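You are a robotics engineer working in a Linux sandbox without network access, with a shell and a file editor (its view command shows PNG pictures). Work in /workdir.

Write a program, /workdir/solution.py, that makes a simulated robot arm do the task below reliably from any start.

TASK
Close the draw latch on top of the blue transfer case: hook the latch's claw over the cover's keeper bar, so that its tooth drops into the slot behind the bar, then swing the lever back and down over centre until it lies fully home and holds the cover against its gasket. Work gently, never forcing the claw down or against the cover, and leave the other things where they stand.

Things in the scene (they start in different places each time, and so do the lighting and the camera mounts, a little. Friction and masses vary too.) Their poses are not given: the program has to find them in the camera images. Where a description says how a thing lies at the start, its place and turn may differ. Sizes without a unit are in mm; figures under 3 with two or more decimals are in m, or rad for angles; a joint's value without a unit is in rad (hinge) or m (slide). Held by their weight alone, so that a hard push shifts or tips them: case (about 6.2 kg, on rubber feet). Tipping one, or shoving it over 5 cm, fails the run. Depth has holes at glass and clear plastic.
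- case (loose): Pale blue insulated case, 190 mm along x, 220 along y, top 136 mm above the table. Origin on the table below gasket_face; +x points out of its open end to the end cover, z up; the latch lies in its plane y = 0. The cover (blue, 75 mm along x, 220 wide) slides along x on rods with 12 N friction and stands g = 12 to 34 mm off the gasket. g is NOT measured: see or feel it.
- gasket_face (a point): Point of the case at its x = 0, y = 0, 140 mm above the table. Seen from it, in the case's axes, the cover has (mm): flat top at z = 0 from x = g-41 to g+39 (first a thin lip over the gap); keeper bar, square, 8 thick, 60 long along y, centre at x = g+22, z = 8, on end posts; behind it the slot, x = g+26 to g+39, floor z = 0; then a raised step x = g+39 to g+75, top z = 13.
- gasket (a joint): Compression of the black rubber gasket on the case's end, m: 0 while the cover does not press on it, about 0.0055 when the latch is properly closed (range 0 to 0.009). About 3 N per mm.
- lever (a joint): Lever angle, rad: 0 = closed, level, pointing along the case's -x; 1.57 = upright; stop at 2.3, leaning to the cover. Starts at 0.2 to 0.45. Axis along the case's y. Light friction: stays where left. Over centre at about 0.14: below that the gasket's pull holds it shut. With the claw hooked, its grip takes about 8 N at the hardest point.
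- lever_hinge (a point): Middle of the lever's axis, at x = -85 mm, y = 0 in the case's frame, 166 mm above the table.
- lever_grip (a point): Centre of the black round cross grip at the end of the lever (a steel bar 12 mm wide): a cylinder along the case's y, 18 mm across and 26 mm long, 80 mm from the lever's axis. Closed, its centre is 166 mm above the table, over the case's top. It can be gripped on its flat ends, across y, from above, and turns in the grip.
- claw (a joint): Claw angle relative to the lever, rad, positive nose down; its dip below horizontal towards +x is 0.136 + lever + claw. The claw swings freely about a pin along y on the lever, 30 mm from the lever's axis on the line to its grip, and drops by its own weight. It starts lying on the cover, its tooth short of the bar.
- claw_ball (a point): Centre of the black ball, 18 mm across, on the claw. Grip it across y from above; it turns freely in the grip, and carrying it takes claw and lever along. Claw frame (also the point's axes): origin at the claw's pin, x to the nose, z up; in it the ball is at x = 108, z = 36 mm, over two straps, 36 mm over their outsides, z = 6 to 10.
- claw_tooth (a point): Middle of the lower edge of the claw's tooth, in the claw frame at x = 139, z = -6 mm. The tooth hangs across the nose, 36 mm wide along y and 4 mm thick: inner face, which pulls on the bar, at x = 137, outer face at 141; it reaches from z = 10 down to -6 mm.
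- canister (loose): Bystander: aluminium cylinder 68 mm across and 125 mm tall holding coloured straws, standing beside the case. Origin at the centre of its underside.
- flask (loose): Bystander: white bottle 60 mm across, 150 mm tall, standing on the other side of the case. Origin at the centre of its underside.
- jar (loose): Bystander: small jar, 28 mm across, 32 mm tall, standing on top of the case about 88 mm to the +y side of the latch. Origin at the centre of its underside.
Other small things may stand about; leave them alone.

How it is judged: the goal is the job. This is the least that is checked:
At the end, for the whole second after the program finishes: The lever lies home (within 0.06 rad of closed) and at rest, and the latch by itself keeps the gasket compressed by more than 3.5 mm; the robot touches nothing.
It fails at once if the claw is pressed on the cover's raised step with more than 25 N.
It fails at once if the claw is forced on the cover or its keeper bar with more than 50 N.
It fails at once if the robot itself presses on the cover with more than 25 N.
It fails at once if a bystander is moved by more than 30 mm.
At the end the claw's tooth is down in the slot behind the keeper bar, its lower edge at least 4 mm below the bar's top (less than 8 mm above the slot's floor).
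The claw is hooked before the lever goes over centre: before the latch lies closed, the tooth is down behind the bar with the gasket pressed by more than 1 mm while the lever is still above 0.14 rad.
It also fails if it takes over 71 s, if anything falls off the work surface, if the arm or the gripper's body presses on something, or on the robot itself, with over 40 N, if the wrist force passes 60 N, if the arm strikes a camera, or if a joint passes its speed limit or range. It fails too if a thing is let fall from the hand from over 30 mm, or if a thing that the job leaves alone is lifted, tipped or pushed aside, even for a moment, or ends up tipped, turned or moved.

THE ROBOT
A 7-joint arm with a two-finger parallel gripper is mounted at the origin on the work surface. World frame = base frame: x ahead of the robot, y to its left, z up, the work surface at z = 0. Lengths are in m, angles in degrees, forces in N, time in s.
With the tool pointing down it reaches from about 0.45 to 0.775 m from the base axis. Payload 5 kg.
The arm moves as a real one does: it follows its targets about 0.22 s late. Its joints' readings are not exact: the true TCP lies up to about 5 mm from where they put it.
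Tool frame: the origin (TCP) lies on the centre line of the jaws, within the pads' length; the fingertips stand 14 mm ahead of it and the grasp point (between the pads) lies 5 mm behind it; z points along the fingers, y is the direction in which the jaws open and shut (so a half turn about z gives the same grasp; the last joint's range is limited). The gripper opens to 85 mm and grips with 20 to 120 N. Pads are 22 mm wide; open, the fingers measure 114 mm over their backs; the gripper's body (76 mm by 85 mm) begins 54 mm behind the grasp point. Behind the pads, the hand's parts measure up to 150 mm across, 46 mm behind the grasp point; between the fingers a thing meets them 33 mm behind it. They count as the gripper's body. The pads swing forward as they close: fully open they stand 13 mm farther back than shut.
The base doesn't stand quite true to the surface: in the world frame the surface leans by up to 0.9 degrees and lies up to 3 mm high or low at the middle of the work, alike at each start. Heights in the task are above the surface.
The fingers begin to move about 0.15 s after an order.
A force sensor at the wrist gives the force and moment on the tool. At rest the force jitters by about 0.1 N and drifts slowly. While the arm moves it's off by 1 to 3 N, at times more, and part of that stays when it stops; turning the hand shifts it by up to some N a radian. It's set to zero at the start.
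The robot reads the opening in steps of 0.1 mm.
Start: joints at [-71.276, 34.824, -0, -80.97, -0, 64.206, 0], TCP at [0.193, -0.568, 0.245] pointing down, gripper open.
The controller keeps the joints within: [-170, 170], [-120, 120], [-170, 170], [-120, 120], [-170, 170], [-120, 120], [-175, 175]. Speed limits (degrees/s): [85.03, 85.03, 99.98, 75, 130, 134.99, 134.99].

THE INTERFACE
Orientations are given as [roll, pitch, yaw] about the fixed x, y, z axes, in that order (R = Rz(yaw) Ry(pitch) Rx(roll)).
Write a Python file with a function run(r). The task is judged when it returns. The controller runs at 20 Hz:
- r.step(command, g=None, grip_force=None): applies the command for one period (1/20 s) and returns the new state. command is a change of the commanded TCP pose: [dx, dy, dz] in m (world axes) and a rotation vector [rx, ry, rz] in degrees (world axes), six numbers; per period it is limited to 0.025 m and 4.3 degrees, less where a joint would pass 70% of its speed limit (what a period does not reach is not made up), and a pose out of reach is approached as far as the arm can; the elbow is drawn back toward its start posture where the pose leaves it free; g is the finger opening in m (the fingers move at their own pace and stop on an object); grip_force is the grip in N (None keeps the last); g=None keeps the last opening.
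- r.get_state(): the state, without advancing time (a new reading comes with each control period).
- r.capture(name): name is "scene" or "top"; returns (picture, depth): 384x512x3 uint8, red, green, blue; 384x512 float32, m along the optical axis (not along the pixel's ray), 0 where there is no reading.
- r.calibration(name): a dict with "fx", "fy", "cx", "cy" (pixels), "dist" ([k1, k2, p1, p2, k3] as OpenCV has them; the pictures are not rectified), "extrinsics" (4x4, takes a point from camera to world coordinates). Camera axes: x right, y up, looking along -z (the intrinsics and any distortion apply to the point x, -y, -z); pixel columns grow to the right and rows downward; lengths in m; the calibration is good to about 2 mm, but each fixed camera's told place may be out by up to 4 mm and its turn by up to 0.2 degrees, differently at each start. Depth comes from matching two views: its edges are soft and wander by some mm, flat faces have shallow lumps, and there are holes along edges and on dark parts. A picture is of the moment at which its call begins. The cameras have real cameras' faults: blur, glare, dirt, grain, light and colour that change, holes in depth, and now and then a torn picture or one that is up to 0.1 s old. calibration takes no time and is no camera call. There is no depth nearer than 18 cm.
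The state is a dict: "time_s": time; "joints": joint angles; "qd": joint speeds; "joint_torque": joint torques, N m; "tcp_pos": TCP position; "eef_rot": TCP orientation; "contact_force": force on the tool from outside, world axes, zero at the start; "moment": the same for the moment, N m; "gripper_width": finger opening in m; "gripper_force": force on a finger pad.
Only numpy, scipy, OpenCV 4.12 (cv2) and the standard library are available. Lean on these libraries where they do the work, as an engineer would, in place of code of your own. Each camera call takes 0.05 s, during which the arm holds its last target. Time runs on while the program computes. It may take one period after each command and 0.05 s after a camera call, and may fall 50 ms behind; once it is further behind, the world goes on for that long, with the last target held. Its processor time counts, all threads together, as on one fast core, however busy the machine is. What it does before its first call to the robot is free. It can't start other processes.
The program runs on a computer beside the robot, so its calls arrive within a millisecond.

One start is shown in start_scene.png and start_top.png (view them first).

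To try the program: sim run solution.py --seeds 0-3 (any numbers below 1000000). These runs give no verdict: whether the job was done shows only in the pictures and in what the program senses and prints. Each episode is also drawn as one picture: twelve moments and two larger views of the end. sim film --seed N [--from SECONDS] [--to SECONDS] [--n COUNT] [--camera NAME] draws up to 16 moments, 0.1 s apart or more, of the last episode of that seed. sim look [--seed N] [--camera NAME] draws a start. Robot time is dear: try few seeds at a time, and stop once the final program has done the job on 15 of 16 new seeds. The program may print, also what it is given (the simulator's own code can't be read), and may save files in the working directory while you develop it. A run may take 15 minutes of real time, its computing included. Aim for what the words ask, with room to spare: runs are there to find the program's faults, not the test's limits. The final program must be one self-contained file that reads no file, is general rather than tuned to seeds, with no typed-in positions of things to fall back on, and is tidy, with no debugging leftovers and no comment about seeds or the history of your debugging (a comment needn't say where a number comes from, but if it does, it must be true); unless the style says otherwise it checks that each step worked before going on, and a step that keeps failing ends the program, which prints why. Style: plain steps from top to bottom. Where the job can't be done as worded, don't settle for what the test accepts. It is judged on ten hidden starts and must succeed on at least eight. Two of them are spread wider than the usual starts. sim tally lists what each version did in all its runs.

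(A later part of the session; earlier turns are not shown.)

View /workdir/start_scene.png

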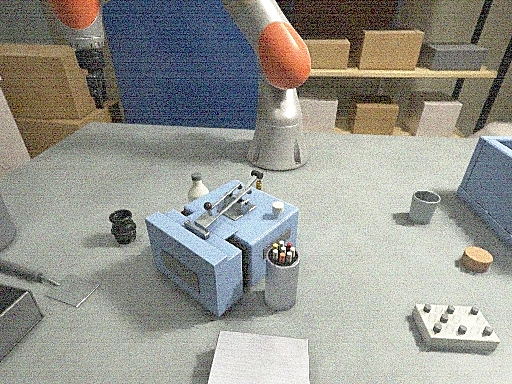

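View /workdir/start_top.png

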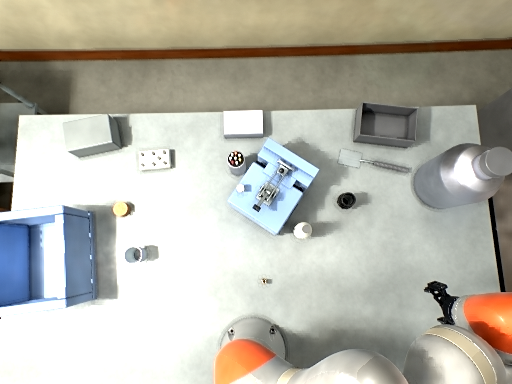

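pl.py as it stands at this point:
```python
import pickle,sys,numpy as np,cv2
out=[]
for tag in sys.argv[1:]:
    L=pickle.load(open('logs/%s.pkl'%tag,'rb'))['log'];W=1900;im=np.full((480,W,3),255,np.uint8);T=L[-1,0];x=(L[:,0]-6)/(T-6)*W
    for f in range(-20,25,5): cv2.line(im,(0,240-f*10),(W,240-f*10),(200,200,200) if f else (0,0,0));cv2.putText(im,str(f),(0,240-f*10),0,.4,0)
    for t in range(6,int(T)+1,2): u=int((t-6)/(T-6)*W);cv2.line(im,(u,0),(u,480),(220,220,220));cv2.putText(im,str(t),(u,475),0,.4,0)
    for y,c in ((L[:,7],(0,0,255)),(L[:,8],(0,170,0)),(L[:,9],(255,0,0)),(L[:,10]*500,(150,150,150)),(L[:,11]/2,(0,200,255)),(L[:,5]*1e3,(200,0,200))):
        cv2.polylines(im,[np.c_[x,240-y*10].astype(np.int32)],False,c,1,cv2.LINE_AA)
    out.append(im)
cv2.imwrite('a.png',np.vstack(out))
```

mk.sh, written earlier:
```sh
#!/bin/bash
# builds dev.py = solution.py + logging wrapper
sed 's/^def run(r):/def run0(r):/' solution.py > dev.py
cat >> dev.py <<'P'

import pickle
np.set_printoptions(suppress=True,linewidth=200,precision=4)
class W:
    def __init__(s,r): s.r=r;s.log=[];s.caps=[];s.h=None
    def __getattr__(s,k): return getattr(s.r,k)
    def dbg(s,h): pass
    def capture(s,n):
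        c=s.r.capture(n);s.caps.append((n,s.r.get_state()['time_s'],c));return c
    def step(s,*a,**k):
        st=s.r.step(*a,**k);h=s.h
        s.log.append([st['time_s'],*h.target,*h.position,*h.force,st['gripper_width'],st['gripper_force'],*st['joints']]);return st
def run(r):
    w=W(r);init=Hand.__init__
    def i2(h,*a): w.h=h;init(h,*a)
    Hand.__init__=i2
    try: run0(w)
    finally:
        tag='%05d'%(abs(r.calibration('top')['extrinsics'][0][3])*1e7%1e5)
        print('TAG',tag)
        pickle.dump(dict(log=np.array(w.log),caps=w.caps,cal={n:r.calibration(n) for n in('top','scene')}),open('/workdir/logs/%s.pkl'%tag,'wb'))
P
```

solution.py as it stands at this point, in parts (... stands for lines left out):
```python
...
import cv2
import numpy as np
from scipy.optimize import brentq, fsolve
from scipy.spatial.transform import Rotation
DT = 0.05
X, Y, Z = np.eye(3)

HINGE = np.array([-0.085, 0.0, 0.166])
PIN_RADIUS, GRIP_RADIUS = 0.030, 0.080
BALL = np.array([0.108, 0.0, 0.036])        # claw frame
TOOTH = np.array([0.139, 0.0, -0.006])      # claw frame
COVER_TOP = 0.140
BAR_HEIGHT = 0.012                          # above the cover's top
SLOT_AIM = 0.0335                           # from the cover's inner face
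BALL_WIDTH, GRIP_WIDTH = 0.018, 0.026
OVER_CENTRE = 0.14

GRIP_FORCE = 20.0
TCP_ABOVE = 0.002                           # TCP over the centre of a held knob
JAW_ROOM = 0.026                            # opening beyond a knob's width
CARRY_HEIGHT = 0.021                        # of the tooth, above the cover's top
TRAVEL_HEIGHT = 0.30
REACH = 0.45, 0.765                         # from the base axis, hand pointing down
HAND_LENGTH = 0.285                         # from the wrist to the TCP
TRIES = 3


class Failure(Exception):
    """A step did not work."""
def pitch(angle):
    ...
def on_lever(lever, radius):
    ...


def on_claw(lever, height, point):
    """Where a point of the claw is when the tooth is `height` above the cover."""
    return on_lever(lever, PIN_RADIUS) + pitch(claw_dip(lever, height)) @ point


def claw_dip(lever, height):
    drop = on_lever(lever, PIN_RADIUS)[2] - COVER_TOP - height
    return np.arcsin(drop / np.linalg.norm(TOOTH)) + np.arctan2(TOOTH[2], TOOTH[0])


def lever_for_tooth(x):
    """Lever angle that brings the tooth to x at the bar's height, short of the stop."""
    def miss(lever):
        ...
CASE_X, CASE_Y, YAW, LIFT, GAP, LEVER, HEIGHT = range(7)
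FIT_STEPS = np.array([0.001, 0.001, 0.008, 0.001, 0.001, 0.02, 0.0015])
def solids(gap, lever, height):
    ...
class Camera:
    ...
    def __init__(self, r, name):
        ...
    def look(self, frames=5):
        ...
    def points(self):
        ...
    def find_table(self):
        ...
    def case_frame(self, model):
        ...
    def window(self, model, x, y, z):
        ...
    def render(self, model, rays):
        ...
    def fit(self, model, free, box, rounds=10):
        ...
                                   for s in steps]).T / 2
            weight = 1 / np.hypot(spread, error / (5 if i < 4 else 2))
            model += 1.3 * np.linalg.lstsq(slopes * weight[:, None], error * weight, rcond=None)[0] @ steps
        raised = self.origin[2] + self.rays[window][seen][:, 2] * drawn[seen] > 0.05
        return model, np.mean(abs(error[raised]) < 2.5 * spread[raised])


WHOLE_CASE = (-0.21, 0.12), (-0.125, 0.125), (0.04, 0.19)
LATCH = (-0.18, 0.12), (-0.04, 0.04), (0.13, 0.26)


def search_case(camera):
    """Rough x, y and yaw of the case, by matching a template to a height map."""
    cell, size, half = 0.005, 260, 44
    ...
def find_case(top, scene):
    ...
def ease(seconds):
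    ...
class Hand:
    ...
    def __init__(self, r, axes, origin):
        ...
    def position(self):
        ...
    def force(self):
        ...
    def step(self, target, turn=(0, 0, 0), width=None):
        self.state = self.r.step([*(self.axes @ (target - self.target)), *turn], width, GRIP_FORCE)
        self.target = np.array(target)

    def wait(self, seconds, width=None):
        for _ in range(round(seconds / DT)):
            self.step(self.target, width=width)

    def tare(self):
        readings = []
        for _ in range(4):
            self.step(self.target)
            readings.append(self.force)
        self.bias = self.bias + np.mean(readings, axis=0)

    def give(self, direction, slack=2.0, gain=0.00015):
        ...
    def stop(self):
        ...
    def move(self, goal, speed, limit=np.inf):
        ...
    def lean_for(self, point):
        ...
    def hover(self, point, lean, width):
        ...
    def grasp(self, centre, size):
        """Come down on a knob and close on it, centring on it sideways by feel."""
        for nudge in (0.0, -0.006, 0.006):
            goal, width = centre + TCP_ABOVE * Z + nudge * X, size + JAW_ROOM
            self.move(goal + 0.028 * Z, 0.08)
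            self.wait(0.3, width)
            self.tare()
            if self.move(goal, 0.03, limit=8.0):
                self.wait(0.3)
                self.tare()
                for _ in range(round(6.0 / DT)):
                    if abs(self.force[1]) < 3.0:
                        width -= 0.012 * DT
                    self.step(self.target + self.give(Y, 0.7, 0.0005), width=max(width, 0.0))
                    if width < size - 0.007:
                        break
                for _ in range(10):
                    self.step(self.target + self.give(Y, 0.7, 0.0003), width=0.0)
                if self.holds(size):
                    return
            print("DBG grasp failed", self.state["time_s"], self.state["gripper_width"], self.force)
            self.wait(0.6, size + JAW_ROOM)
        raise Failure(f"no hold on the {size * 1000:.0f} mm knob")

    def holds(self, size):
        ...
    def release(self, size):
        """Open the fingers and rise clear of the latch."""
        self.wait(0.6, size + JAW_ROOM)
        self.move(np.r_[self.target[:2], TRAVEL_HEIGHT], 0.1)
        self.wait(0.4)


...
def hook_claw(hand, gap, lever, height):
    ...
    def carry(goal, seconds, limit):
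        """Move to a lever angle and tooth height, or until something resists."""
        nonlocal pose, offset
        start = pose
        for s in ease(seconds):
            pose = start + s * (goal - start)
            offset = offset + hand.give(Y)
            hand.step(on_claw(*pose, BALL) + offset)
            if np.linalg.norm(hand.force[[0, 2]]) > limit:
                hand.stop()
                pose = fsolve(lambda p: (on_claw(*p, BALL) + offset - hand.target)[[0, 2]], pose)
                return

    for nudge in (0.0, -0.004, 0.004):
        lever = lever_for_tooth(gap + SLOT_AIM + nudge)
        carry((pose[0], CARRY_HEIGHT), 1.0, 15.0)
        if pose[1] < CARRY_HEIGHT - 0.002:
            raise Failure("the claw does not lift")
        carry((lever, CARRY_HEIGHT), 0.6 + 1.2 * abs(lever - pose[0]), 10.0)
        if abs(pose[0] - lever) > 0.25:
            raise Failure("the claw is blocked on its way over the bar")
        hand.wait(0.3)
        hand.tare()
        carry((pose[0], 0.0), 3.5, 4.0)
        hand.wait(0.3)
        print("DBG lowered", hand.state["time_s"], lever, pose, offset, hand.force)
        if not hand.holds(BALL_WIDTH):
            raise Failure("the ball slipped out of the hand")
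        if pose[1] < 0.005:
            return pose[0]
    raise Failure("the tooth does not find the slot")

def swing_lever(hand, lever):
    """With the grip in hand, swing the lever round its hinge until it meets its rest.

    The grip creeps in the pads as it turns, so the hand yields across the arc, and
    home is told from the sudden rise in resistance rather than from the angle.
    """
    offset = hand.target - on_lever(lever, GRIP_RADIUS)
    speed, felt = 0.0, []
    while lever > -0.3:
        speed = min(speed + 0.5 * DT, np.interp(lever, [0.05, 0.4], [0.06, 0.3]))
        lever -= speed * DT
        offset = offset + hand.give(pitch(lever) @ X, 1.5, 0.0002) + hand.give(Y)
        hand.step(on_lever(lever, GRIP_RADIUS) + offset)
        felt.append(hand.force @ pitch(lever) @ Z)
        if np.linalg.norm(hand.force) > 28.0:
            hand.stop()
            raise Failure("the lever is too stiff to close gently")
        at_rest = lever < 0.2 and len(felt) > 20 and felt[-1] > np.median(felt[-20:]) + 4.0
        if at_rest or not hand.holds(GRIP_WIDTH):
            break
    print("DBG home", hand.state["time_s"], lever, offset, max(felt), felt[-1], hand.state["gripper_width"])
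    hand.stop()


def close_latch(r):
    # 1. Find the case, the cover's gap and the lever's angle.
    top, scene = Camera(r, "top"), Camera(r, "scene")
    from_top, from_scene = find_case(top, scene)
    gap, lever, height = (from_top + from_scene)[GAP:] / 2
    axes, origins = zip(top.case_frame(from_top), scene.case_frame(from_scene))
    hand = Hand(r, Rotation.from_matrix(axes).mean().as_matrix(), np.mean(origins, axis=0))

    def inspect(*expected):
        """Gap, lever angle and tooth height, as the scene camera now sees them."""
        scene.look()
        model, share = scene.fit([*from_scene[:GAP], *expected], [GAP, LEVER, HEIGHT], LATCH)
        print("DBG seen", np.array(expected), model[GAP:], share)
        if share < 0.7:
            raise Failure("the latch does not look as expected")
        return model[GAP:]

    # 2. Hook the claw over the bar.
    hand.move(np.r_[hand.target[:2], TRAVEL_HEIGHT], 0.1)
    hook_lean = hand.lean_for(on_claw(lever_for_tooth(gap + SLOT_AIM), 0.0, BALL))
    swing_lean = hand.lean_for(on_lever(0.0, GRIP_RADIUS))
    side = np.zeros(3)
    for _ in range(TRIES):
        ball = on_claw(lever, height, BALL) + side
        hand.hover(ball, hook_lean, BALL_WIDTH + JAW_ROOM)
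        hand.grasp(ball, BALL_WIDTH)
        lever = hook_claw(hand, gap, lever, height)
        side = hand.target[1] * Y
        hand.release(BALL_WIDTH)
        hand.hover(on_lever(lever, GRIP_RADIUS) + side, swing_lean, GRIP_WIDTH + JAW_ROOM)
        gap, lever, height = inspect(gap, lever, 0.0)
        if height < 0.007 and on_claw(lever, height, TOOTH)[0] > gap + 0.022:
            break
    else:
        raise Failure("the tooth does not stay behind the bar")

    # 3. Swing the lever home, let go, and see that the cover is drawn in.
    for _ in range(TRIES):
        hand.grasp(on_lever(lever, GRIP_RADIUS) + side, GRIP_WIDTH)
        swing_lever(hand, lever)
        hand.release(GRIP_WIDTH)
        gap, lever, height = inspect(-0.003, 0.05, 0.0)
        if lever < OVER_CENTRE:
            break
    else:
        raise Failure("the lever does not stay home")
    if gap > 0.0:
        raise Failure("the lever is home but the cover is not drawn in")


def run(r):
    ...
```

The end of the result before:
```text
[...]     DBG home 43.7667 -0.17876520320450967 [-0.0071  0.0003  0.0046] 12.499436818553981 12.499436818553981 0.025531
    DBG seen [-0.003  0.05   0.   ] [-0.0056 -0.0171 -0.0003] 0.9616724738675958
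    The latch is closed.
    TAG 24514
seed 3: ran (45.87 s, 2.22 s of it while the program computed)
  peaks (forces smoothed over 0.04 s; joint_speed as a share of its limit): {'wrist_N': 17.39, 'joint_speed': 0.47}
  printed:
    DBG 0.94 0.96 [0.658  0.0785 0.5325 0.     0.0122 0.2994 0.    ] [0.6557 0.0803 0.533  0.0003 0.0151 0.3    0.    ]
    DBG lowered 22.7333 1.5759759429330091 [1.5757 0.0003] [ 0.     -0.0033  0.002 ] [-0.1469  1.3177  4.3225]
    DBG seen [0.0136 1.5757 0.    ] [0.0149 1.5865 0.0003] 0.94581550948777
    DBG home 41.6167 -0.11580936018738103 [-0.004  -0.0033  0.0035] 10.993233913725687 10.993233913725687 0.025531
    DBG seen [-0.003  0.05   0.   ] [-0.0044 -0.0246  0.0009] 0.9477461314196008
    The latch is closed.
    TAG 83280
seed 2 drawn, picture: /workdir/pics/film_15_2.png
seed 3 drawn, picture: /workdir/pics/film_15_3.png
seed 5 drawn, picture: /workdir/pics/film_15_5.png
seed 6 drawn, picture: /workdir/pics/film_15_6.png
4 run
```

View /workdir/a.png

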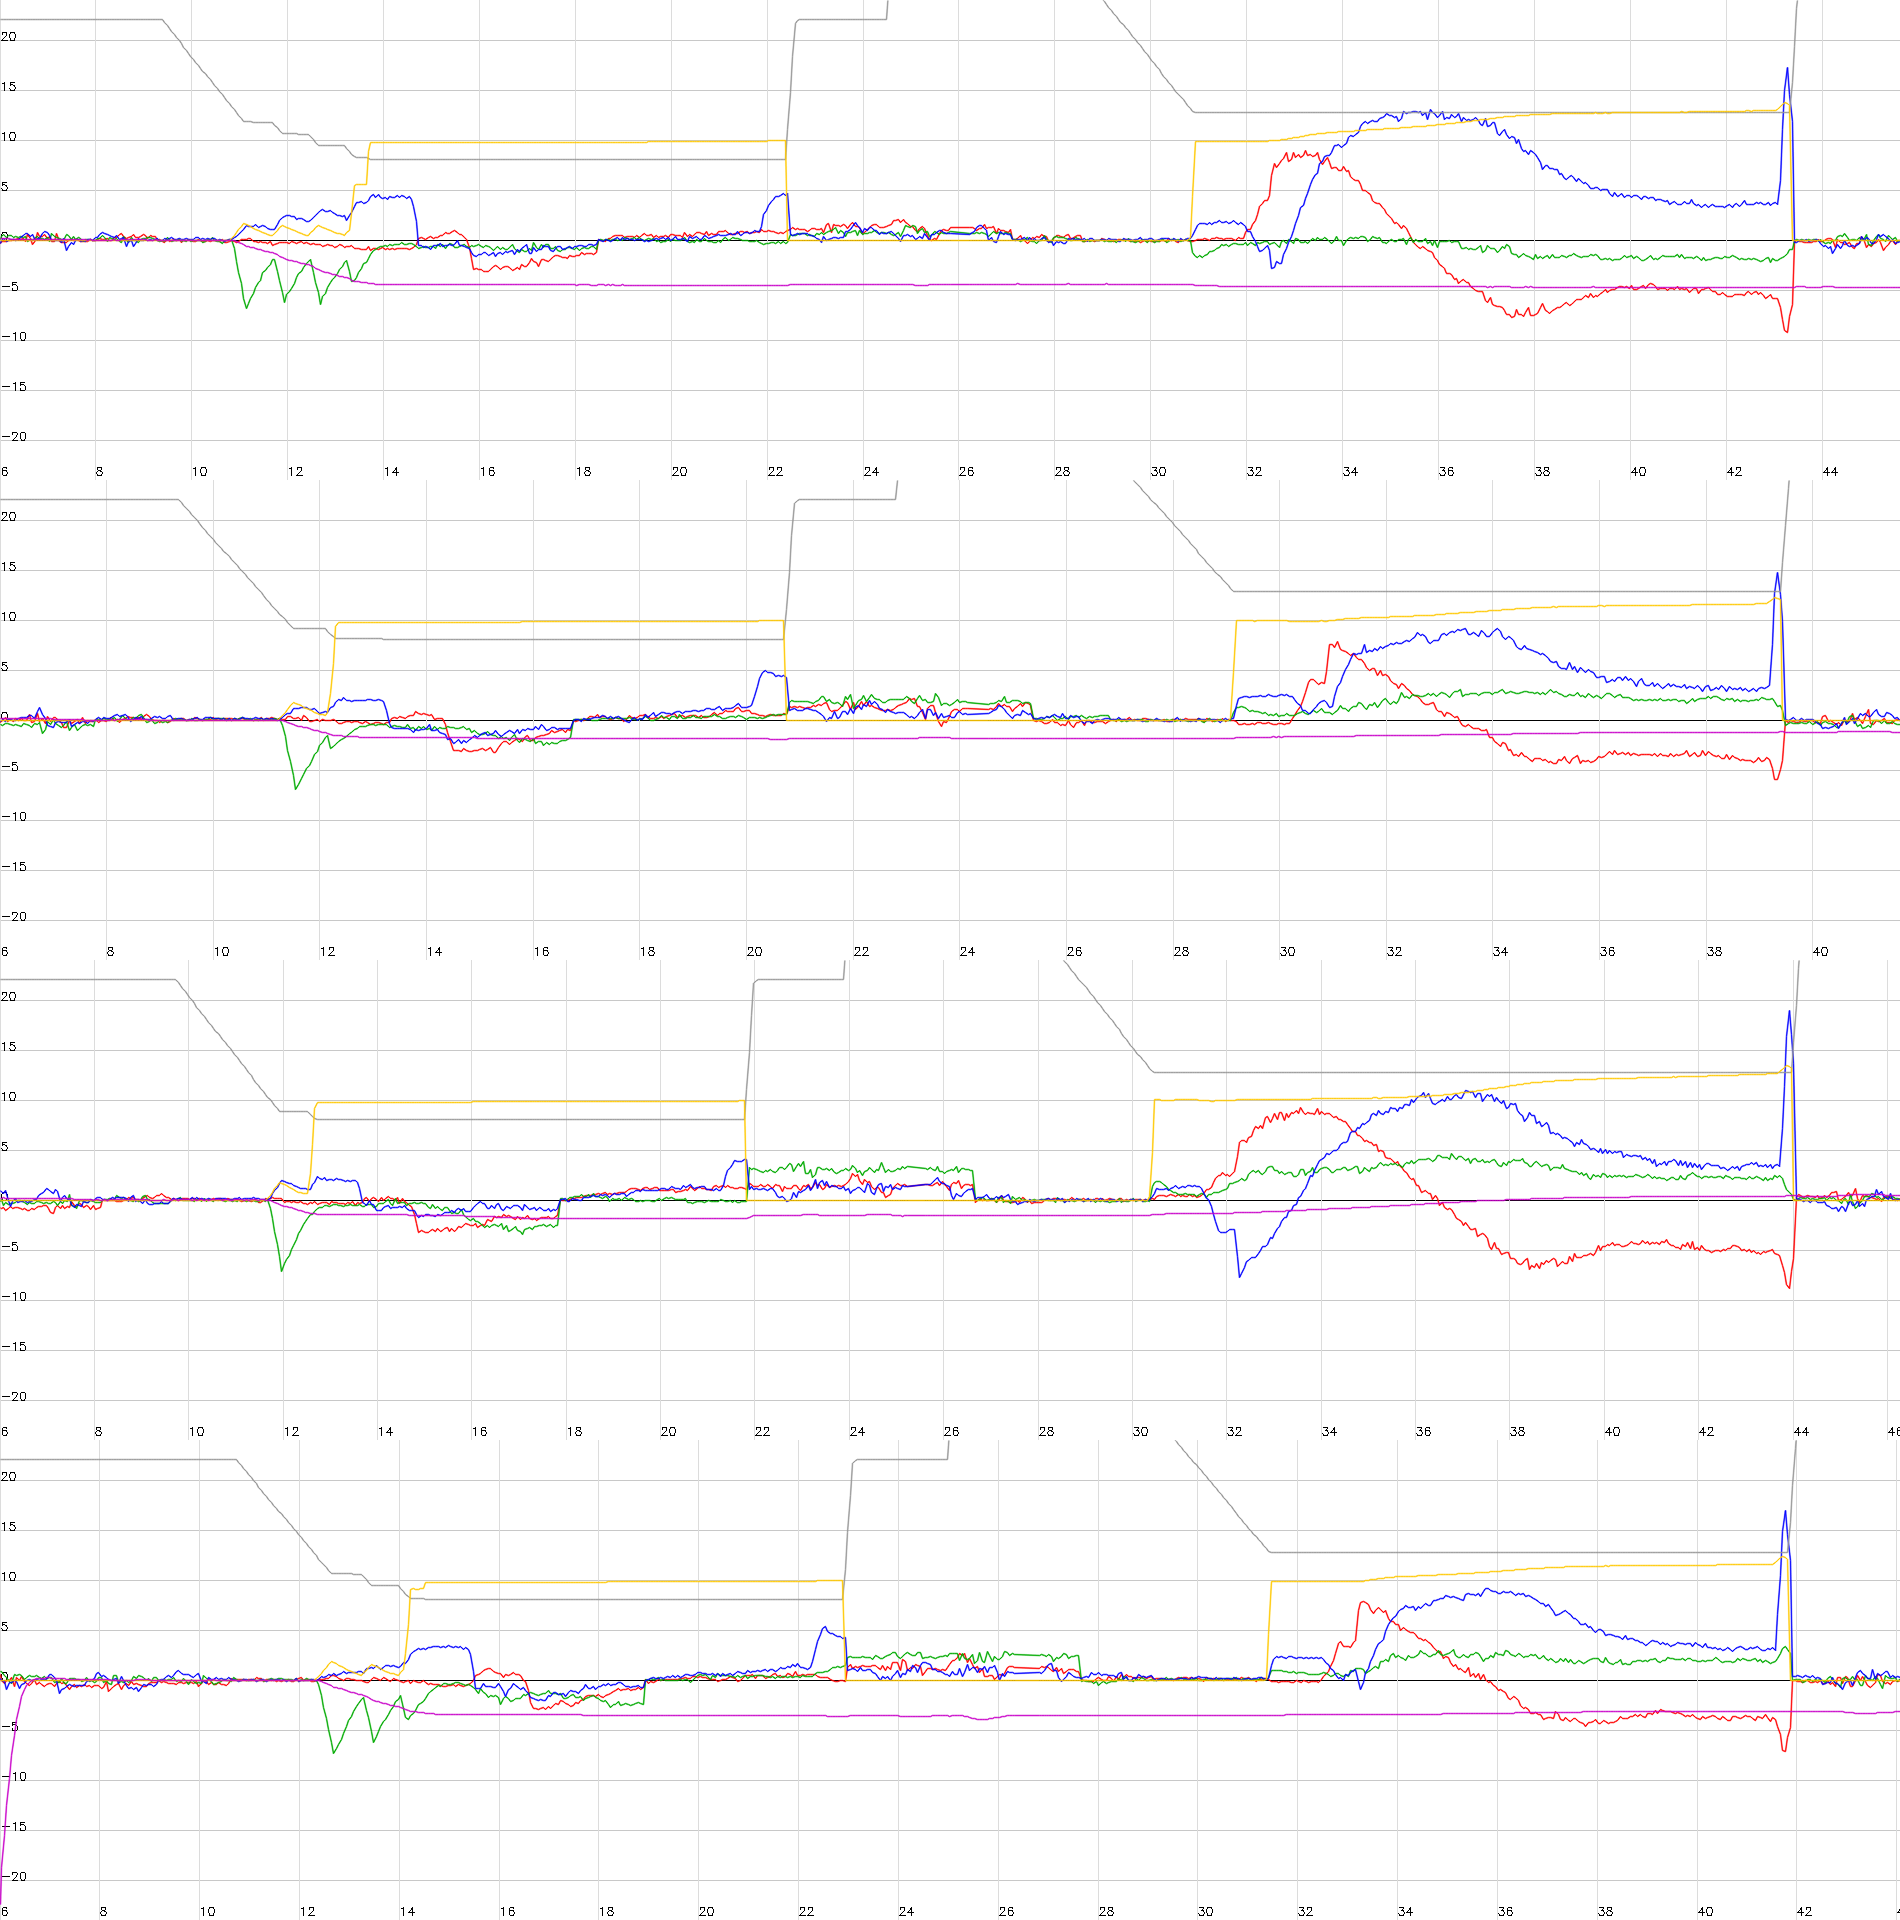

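```bash
cd /workdir; python3 - <<'E'
s=open('solution.py').read()
s=s.replace("range(round(6.0 / DT))","range(round(9.0 / DT))")
s=s.replace("JAW_ROOM = 0.026 ","GRIP_LEAD = 0.003                           # the lever's grip creeps along +x in the pads\nJAW_ROOM = 0.026 ")
s=s.replace("hand.grasp(on_lever(lever, GRIP_RADIUS) + side, GRIP_WIDTH)","hand.grasp(on_lever(lever, GRIP_RADIUS) + side + GRIP_LEAD * X, GRIP_WIDTH)")
open('solution.py','w').write(s)
E
bash mk.sh
# A: aim 7 mm too far, hand 6 mm off in x and 4 in y, strong near lean
sed -e 's/^SLOT_AIM = 0.0335/SLOT_AIM = 0.0405/' -e 's/np.mean(origins, axis=0))/np.mean(origins, axis=0)+[-.006,.004,-.003])/' -e 's/^REACH = 0.45, 0.765/REACH = 0.52, 0.765/' -e 's/hook_lean = .*/hook_lean = -0.17/' dev.py > fa.py
# B: aim 7 mm short, hand off the other way, first swing stops early
sed -e 's/^SLOT_AIM = 0.0335/SLOT_AIM = 0.0265/' -e 's/np.mean(origins, axis=0))/np.mean(origins, axis=0)+[.006,-.004,.003])/' -e 's/    while lever > -0.3:/    end = 0.2 if lever > 1 else -0.3\n    while lever > end:/' dev.py > fb.py
sim run fa.py --seeds 0 | tee o.txt; sim run fb.py --seeds 6 | tee -a o.txt;  python3 pl.py $(grep TAG o.txt | awk '{print $2}')
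```

View /workdir/a.png

```text
seed 0: ran (52.73 s, 0.93 s of it while the program computed)
  peaks (forces smoothed over 0.04 s; joint_speed as a share of its limit): {'wrist_N': 13.84, 'joint_speed': 0.31}
  printed:
    DBG 0.96 0.94 [ 0.5754 -0.1297  0.1326 -0.      0.0212  0.2455  0.    ] [ 0.569  -0.1325  0.1304 -0.0004  0.0229  0.1934  0.    ]
    DBG lowered 21.925 2.0720737770130606 [2.073  0.0133] [ 0.     -0.0084  0.002 ] [-0.1251  1.0758  5.3614]
    DBG lowered 27.975 1.9434075521037353 [1.9512 0.0005] [ 0.     -0.0084  0.002 ] [-2.646   1.2827  3.7957]
    DBG seen [0.0221 1.9512 0.    ] [0.0226 1.9426 0.0006] 0.9517275177652537
    DBG home 48.5667 -0.14957815800890678 [-0.0027 -0.0082  0.0045] 9.149691639454963 8.399795473013029 0.025531
    DBG seen [-0.003  0.05   0.   ] [-0.0055  0.0144  0.0011] 0.9692723697148475
    The latch is closed.
    TAG 06387
seed 0 drawn, picture: /workdir/pics/film_16_0.png
1 run
seed 6: ran (64.48 s, 1.72 s of it while the program computed)
  peaks (forces smoothed over 0.04 s; joint_speed as a share of its limit): {'wrist_N': 16.75, 'joint_speed': 0.42}
  printed:
    DBG 0.95 0.93 [ 0.5865  0.042  -0.3158  0.0002  0.0337  0.3276  0.    ] [ 0.59    0.0431 -0.3232 -0.0001  0.0329  0.3308  0.    ]
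    DBG lowered 19.225 1.9834624217238828 [1.9843 0.011 ] [0.     0.0002 0.002 ] [1.6857 0.6161 5.4384]
    DBG lowered 23.725 1.8561958000097782 [1.8641 0.0116] [0.     0.0002 0.002 ] [-2.3653 -0.1829  6.7735]
    DBG lowered 29.925 2.1132166861076978 [2.1132 0.    ] [0.     0.0002 0.002 ] [ 2.6156 -0.1182  2.8304]
    DBG seen [0.0333 2.1132 0.    ] [ 0.0327  2.1122 -0.0002] 0.9373280342402935
    DBG home 46.5583 0.19312801834358762 [-0.0027  0.0018  0.0087] 11.145683948625832 8.124629550474651 0.02541
    DBG seen [-0.003  0.05   0.   ] [-0.0053  0.3951 -0.0004] 0.9652486518873576
    DBG home 60.3583 -0.061467955838526336 [0.0015 0.0021 0.0022] 10.868066475010396 10.868066475010396 0.025531
    DBG seen [-0.003  0.05   0.   ] [-0.0056 -0.0123 -0.0003] 0.961248492159228
    The latch is closed.
    TAG 24514
seed 6 drawn, picture: /workdir/pics/film_17_6.png
1 run
```

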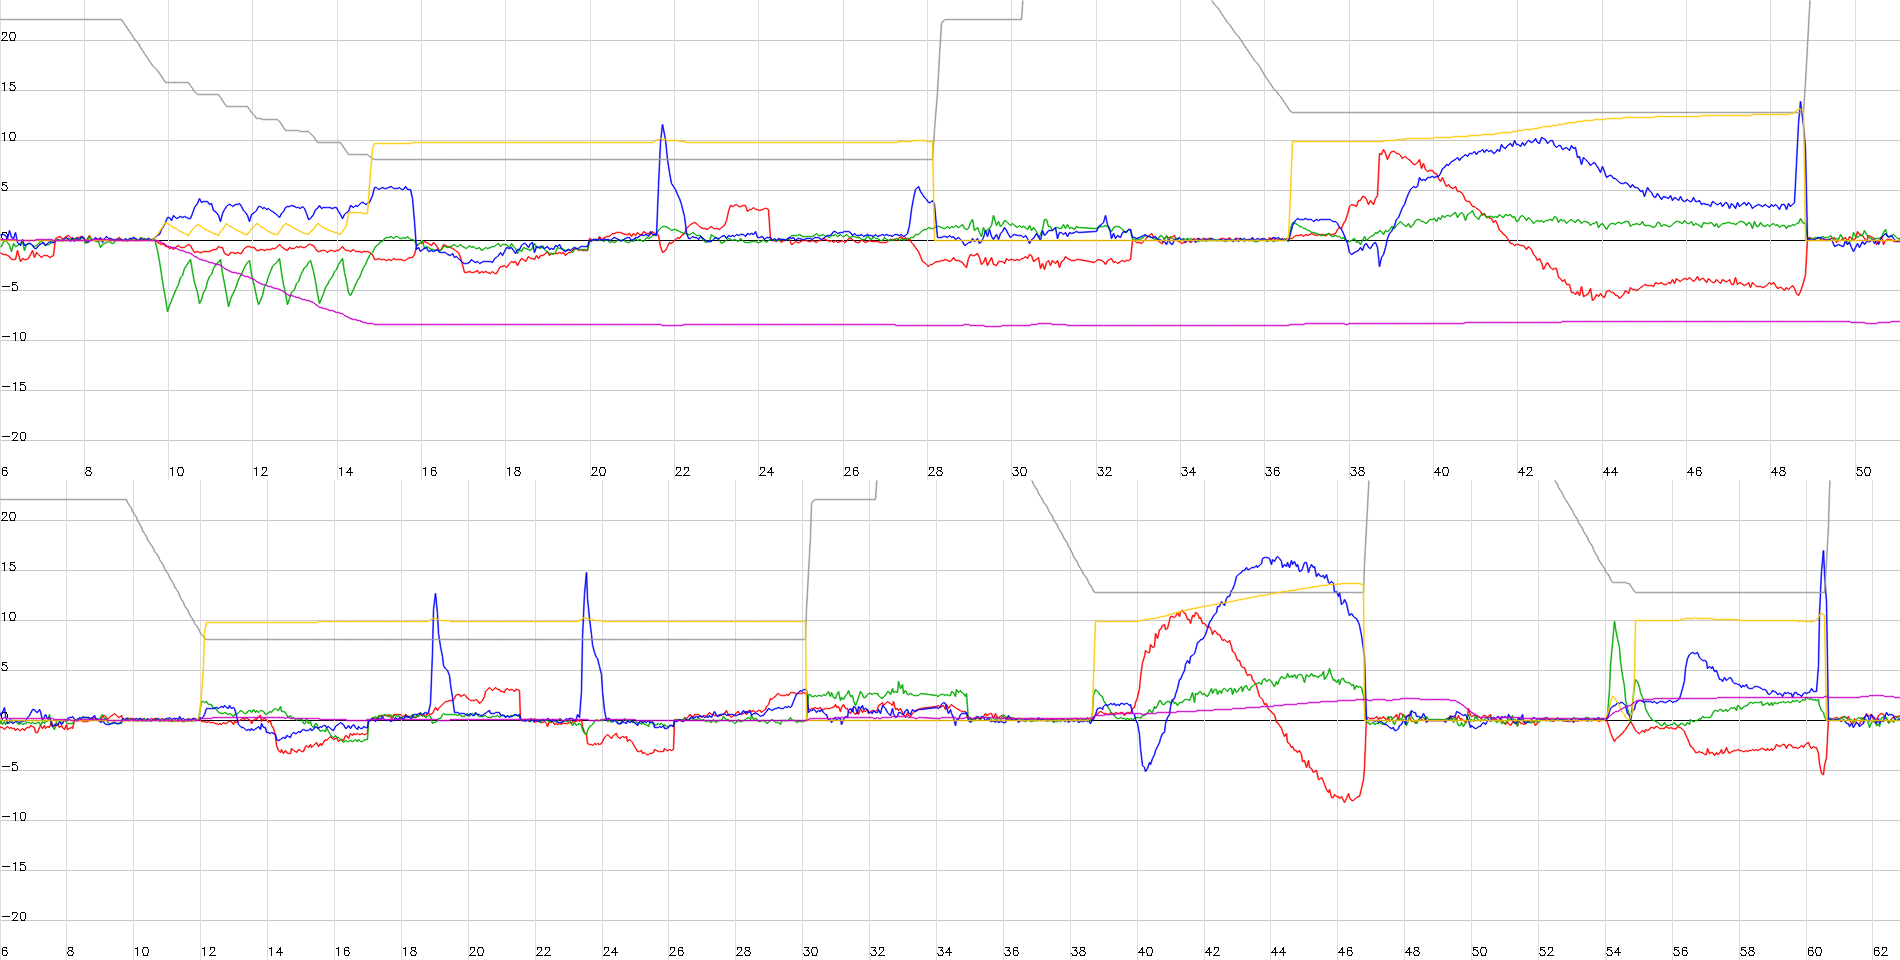

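```bash
cd /workdir; python3 - <<'E'
s=open('solution.py').read()
s=''.join(l for l in s.splitlines(True) if 'DBG' not in l)
s=s.replace("carry((pose[0], 0.0), 3.5, 4.0)","carry((pose[0], 0.0), 4.5, 4.0)")
s=s.replace("OVER_CENTRE = 0.14\n","HOME = 0.06                                 # largest lever angle that counts as closed\n").replace("lever < OVER_CENTRE","lever < HOME")
s=s.replace("if gap > 0.0:","if gap > -0.002:")
s=s.replace('''            return pose[0]
''','''            return pose[0]
        print(f"The tooth met something {pose[1] * 1000:.0f} mm above the slot's floor.")
''')
s=s.replace('''            self.wait(0.6, size + JAW_ROOM)
        raise''','''            print(f"Missed the {size * 1000:.0f} mm knob.")
            self.wait(0.6, size + JAW_ROOM)
        raise''')
s=s.replace('''        return model[GAP:]
''','''        print(f"Seen: gap {model[GAP] * 1000:.1f} mm, lever {model[LEVER]:.2f} rad, "
              f"tooth {model[HEIGHT] * 1000:.1f} mm above the slot's floor.")
        return model[GAP:]
''')
s=s.replace("    side = np.zeros(3)\n","    side = np.zeros(3)      # the latch's sideways offset, as felt by the fingers\n")
s=s.replace('''def claw_dip(lever, height):
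''','''def claw_dip(lever, height):
    """The claw's angle below horizontal when the tooth is `height` above the cover."""
''')
s=s.replace('''    def tare(self):
''','''    def tare(self):
        """Take the present force reading as zero."""
''')
s=s.replace('''WHOLE_CASE = (''','''# Regions to fit, as x, y and z ranges in the case frame.
WHOLE_CASE = (''')
open('solution.py','w').write(s)
E
sim run solution.py --seeds 100-107
```

```text
seed 100: ran (47.18 s, 2.03 s of it while the program computed)
  peaks (forces smoothed over 0.04 s; joint_speed as a share of its limit): {'wrist_N': 15.97, 'joint_speed': 0.31}
  printed:
    Seen: gap 19.9 mm, lever 1.77 rad, tooth 0.6 mm above the slot's floor.
    Seen: gap -4.8 mm, lever -0.01 rad, tooth 1.0 mm above the slot's floor.
    The latch is closed.
seed 101: ran (48.45 s, 2.15 s of it while the program computed)
  peaks (forces smoothed over 0.04 s; joint_speed as a share of its limit): {'wrist_N': 17.3, 'joint_speed': 0.4}
  printed:
    Seen: gap 26.7 mm, lever 1.98 rad, tooth 1.1 mm above the slot's floor.
    Seen: gap -6.6 mm, lever -0.00 rad, tooth 0.8 mm above the slot's floor.
    The latch is closed.
seed 102: ran (48.42 s, 1.97 s of it while the program computed)
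  peaks (forces smoothed over 0.04 s; joint_speed as a share of its limit): {'wrist_N': 15.09, 'joint_speed': 0.42}
  printed:
    Seen: gap 26.6 mm, lever 1.95 rad, tooth 1.2 mm above the slot's floor.
    Seen: gap -5.2 mm, lever -0.03 rad, tooth 0.8 mm above the slot's floor.
    The latch is closed.
seed 103: ran (49.88 s, 1.53 s of it while the program computed)
  peaks (forces smoothed over 0.04 s; joint_speed as a share of its limit): {'wrist_N': 18.73, 'joint_speed': 0.4}
  printed:
    Seen: gap 30.1 mm, lever 2.11 rad, tooth -0.5 mm above the slot's floor.
    Seen: gap -5.8 mm, lever -0.01 rad, tooth -0.2 mm above the slot's floor.
    The latch is closed.
seed 104: ran (46.01 s, 1.41 s of it while the program computed)
  peaks (forces smoothed over 0.04 s; joint_speed as a share of its limit): {'wrist_N': 15.6, 'joint_speed': 0.42}
  printed:
    Seen: gap 19.7 mm, lever 1.75 rad, tooth 0.9 mm above the slot's floor.
    Seen: gap -5.8 mm, lever -0.02 rad, tooth 0.8 mm above the slot's floor.
    The latch is closed.
seed 105: ran (49.55 s, 1.6 s of it while the program computed)
  peaks (forces smoothed over 0.04 s; joint_speed as a share of its limit): {'wrist_N': 18.17, 'joint_speed': 0.49}
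  printed:
    Seen: gap 26.9 mm, lever 1.97 rad, tooth 0.0 mm above the slot's floor.
    Seen: gap -6.1 mm, lever 0.01 rad, tooth 0.2 mm above the slot's floor.
    The latch is closed.
seed 106: ran (45.23 s, 1.43 s of it while the program computed)
  peaks (forces smoothed over 0.04 s; joint_speed as a share of its limit): {'wrist_N': 17.59, 'joint_speed': 0.4}
  printed:
    Seen: gap 21.4 mm, lever 1.81 rad, tooth 0.4 mm above the slot's floor.
    Seen: gap -5.7 mm, lever -0.02 rad, tooth 1.1 mm above the slot's floor.
    The latch is closed.
seed 107: ran (48.02 s, 1.32 s of it while the program computed)
  peaks (forces smoothed over 0.04 s; joint_speed as a share of its limit): {'wrist_N': 18.78, 'joint_speed': 0.46}
  printed:
    Seen: gap 31.6 mm, lever 2.14 rad, tooth 0.1 mm above the slot's floor.
    Seen: gap -5.8 mm, lever 0.01 rad, tooth 1.0 mm above the slot's floor.
    The latch is closed.
seed 100 drawn, picture: /workdir/pics/film_25_100.png
seed 101 drawn, picture: /workdir/pics/film_25_101.png
seed 102 drawn, picture: /workdir/pics/film_25_102.png
seed 103 drawn, picture: /workdir/pics/film_25_103.png
seed 104 drawn, picture: /workdir/pics/film_25_104.png
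seed 105 drawn, picture: /workdir/pics/film_25_105.png
seed 106 drawn, picture: /workdir/pics/film_25_106.png
seed 107 drawn, picture: /workdir/pics/film_25_107.png
8 run
```

```bash
cd /workdir; sim run solution.py --seeds 108-115 | grep -v drawn; python3 - <<'E'
import cv2,glob,numpy as np
fs=sorted(glob.glob('pics/film_*_1[01][0-9].png'),key=lambda f:f[-7:])
T=[]
for f in fs:
    a=cv2.imread(f);T.append(np.hstack([cv2.resize(a[60:215,60:250],(245,200)),cv2.resize(a[675+120:675+430,720:1100],(245,200),interpolation=cv2.INTER_AREA)]))
cv2.imwrite('a.png',np.vstack([np.hstack(T[i:i+4]) for i in range(0,16,4)]))
E
sim tally
```

View /workdir/a.png

```text
seed 108: ran (46.23 s, 1.13 s of it while the program computed)
  peaks (forces smoothed over 0.04 s; joint_speed as a share of its limit): {'wrist_N': 18.11, 'joint_speed': 0.39}
  printed:
    Seen: gap 26.1 mm, lever 1.95 rad, tooth -0.5 mm above the slot's floor.
    Seen: gap -3.6 mm, lever -0.01 rad, tooth 0.8 mm above the slot's floor.
    The latch is closed.
seed 109: ran (44.59 s, 1.24 s of it while the program computed)
  peaks (forces smoothed over 0.04 s; joint_speed as a share of its limit): {'wrist_N': 14.66, 'joint_speed': 0.55}
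  printed:
    Seen: gap 16.9 mm, lever 1.66 rad, tooth 0.4 mm above the slot's floor.
    Seen: gap -5.1 mm, lever 0.00 rad, tooth 1.3 mm above the slot's floor.
    The latch is closed.
seed 110: ran (47.83 s, 1.58 s of it while the program computed)
  peaks (forces smoothed over 0.04 s; joint_speed as a share of its limit): {'wrist_N': 16.56, 'joint_speed': 0.45}
  printed:
    Seen: gap 22.3 mm, lever 1.84 rad, tooth -0.6 mm above the slot's floor.
    Seen: gap -4.8 mm, lever -0.02 rad, tooth -0.3 mm above the slot's floor.
    The latch is closed.
seed 111: ran (48.21 s, 2.31 s of it while the program computed)
  peaks (forces smoothed over 0.04 s; joint_speed as a share of its limit): {'wrist_N': 16.83, 'joint_speed': 0.41}
  printed:
    Seen: gap 27.5 mm, lever 2.01 rad, tooth -0.3 mm above the slot's floor.
    Seen: gap -6.9 mm, lever -0.03 rad, tooth 0.7 mm above the slot's floor.
    The latch is closed.
seed 112: ran (49.52 s, 2.37 s of it while the program computed)
  peaks (forces smoothed over 0.04 s; joint_speed as a share of its limit): {'wrist_N': 18.56, 'joint_speed': 0.37}
  printed:
    Seen: gap 23.9 mm, lever 1.92 rad, tooth -0.4 mm above the slot's floor.
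    Seen: gap -5.6 mm, lever -0.06 rad, tooth 1.1 mm above the slot's floor.
    The latch is closed.
seed 113: ran (46.42 s, 2.12 s of it while the program computed)
  peaks (forces smoothed over 0.04 s; joint_speed as a share of its limit): {'wrist_N': 18.13, 'joint_speed': 0.42}
  printed:
    Seen: gap 18.6 mm, lever 1.74 rad, tooth 0.1 mm above the slot's floor.
    Seen: gap -5.7 mm, lever 0.01 rad, tooth -0.4 mm above the slot's floor.
    The latch is closed.
seed 114: ran (48.38 s, 1.93 s of it while the program computed)
  peaks (forces smoothed over 0.04 s; joint_speed as a share of its limit): {'wrist_N': 16.46, 'joint_speed': 0.29}
  printed:
    Seen: gap 17.7 mm, lever 1.72 rad, tooth 0.4 mm above the slot's floor.
    Seen: gap -5.9 mm, lever -0.05 rad, tooth -0.0 mm above the slot's floor.
    The latch is closed.
seed 115: ran (44.39 s, 0.89 s of it while the program computed)
  peaks (forces smoothed over 0.04 s; joint_speed as a share of its limit): {'wrist_N': 15.61, 'joint_speed': 0.54}
  printed:
    Seen: gap 11.6 mm, lever 1.49 rad, tooth -0.0 mm above the slot's floor.
    Seen: gap -5.3 mm, lever -0.01 rad, tooth 0.5 mm above the slot's floor.
    The latch is closed.
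8 run
version 1, grab.py: 10 runs, on seeds 0-9; peak wrist force 0 N, highest fall 0 mm, largest shift of a thing to be left alone 0 mm
version 2, dev.py: 1 runs, on seeds 0; peak wrist force 16 N, highest fall 0 mm, largest shift of a thing to be left alone 0 mm
version 3, dev.py: 4 runs, on seeds 2-3,5-6; peak wrist force 20 N, highest fall 0 mm, largest shift of a thing to be left alone 0 mm
version 4, fa.py: 1 runs, on seeds 0; peak wrist force 14 N, highest fall 0 mm, largest shift of a thing to be left alone 0 mm
version 5, fb.py: 1 runs, on seeds 6; peak wrist force 17 N, highest fall 0 mm, largest shift of a thing to be left alone 0 mm
version 6, solution.py as it stands: 16 runs, on seeds 100-115; peak wrist force 19 N, highest fall 0 mm, largest shift of a thing to be left alone 0 mm
```

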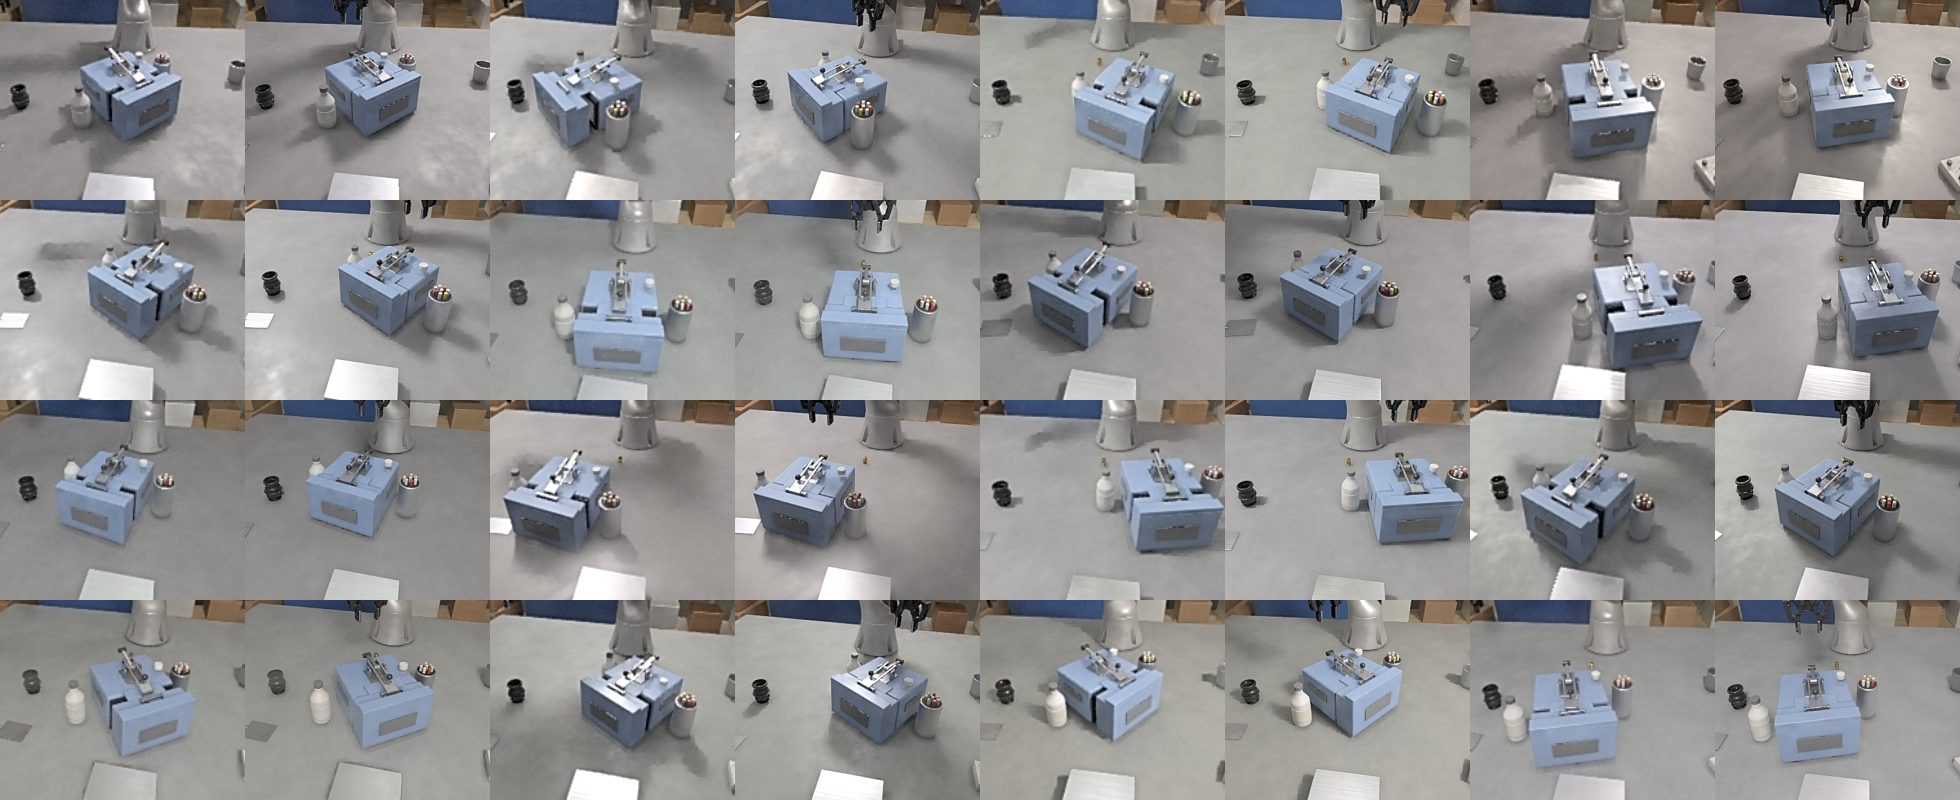

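```bash
cd /workdir; grep -n -i -E 'dbg|seed|open\(|pickle' solution.py; wc -l solution.py; rm -f fa.py fb.py dev.py; sed -n '/^def close_latch/,$p' solution.py
```

```text
485 solution.py
def close_latch(r):
    # 1. Find the case, the cover's gap and the lever's angle.
    top, scene = Camera(r, "top"), Camera(r, "scene")
    from_top, from_scene = find_case(top, scene)
    gap, lever, height = (from_top + from_scene)[GAP:] / 2
    axes, origins = zip(top.case_frame(from_top), scene.case_frame(from_scene))
    hand = Hand(r, Rotation.from_matrix(axes).mean().as_matrix(), np.mean(origins, axis=0))

    def inspect(*expected):
        """Gap, lever angle and tooth height, as the scene camera now sees them."""
        scene.look()
        model, share = scene.fit([*from_scene[:GAP], *expected], [GAP, LEVER, HEIGHT], LATCH)
        if share < 0.7:
            raise Failure("the latch does not look as expected")
        print(f"Seen: gap {model[GAP] * 1000:.1f} mm, lever {model[LEVER]:.2f} rad, "
              f"tooth {model[HEIGHT] * 1000:.1f} mm above the slot's floor.")
        return model[GAP:]

    # 2. Hook the claw over the bar.
    hand.move(np.r_[hand.target[:2], TRAVEL_HEIGHT], 0.1)
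    hook_lean = hand.lean_for(on_claw(lever_for_tooth(gap + SLOT_AIM), 0.0, BALL))
    swing_lean = hand.lean_for(on_lever(0.0, GRIP_RADIUS))
    side = np.zeros(3)      # the latch's sideways offset, as felt by the fingers
    for _ in range(TRIES):
        ball = on_claw(lever, height, BALL) + side
        hand.hover(ball, hook_lean, BALL_WIDTH + JAW_ROOM)
        hand.grasp(ball, BALL_WIDTH)
        lever = hook_claw(hand, gap, lever, height)
        side = hand.target[1] * Y
        hand.release(BALL_WIDTH)
        hand.hover(on_lever(lever, GRIP_RADIUS) + side, swing_lean, GRIP_WIDTH + JAW_ROOM)
        gap, lever, height = inspect(gap, lever, 0.0)
        if height < 0.007 and on_claw(lever, height, TOOTH)[0] > gap + 0.022:
            break
    else:
        raise Failure("the tooth does not stay behind the bar")

    # 3. Swing the lever home, let go, and see that the cover is drawn in.
    for _ in range(TRIES):
        hand.grasp(on_lever(lever, GRIP_RADIUS) + side + GRIP_LEAD * X, GRIP_WIDTH)
        swing_lever(hand, lever)
        hand.release(GRIP_WIDTH)
        gap, lever, height = inspect(-0.003, 0.05, 0.0)
        if lever < HOME:
            break
    else:
        raise Failure("the lever does not stay home")
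    if gap > -0.002:
        raise Failure("the lever is home but the cover is not drawn in")


def run(r):
    try:
        close_latch(r)
        print("The latch is closed.")
    except Failure as failure:
        print("Stopped:", failure)
```

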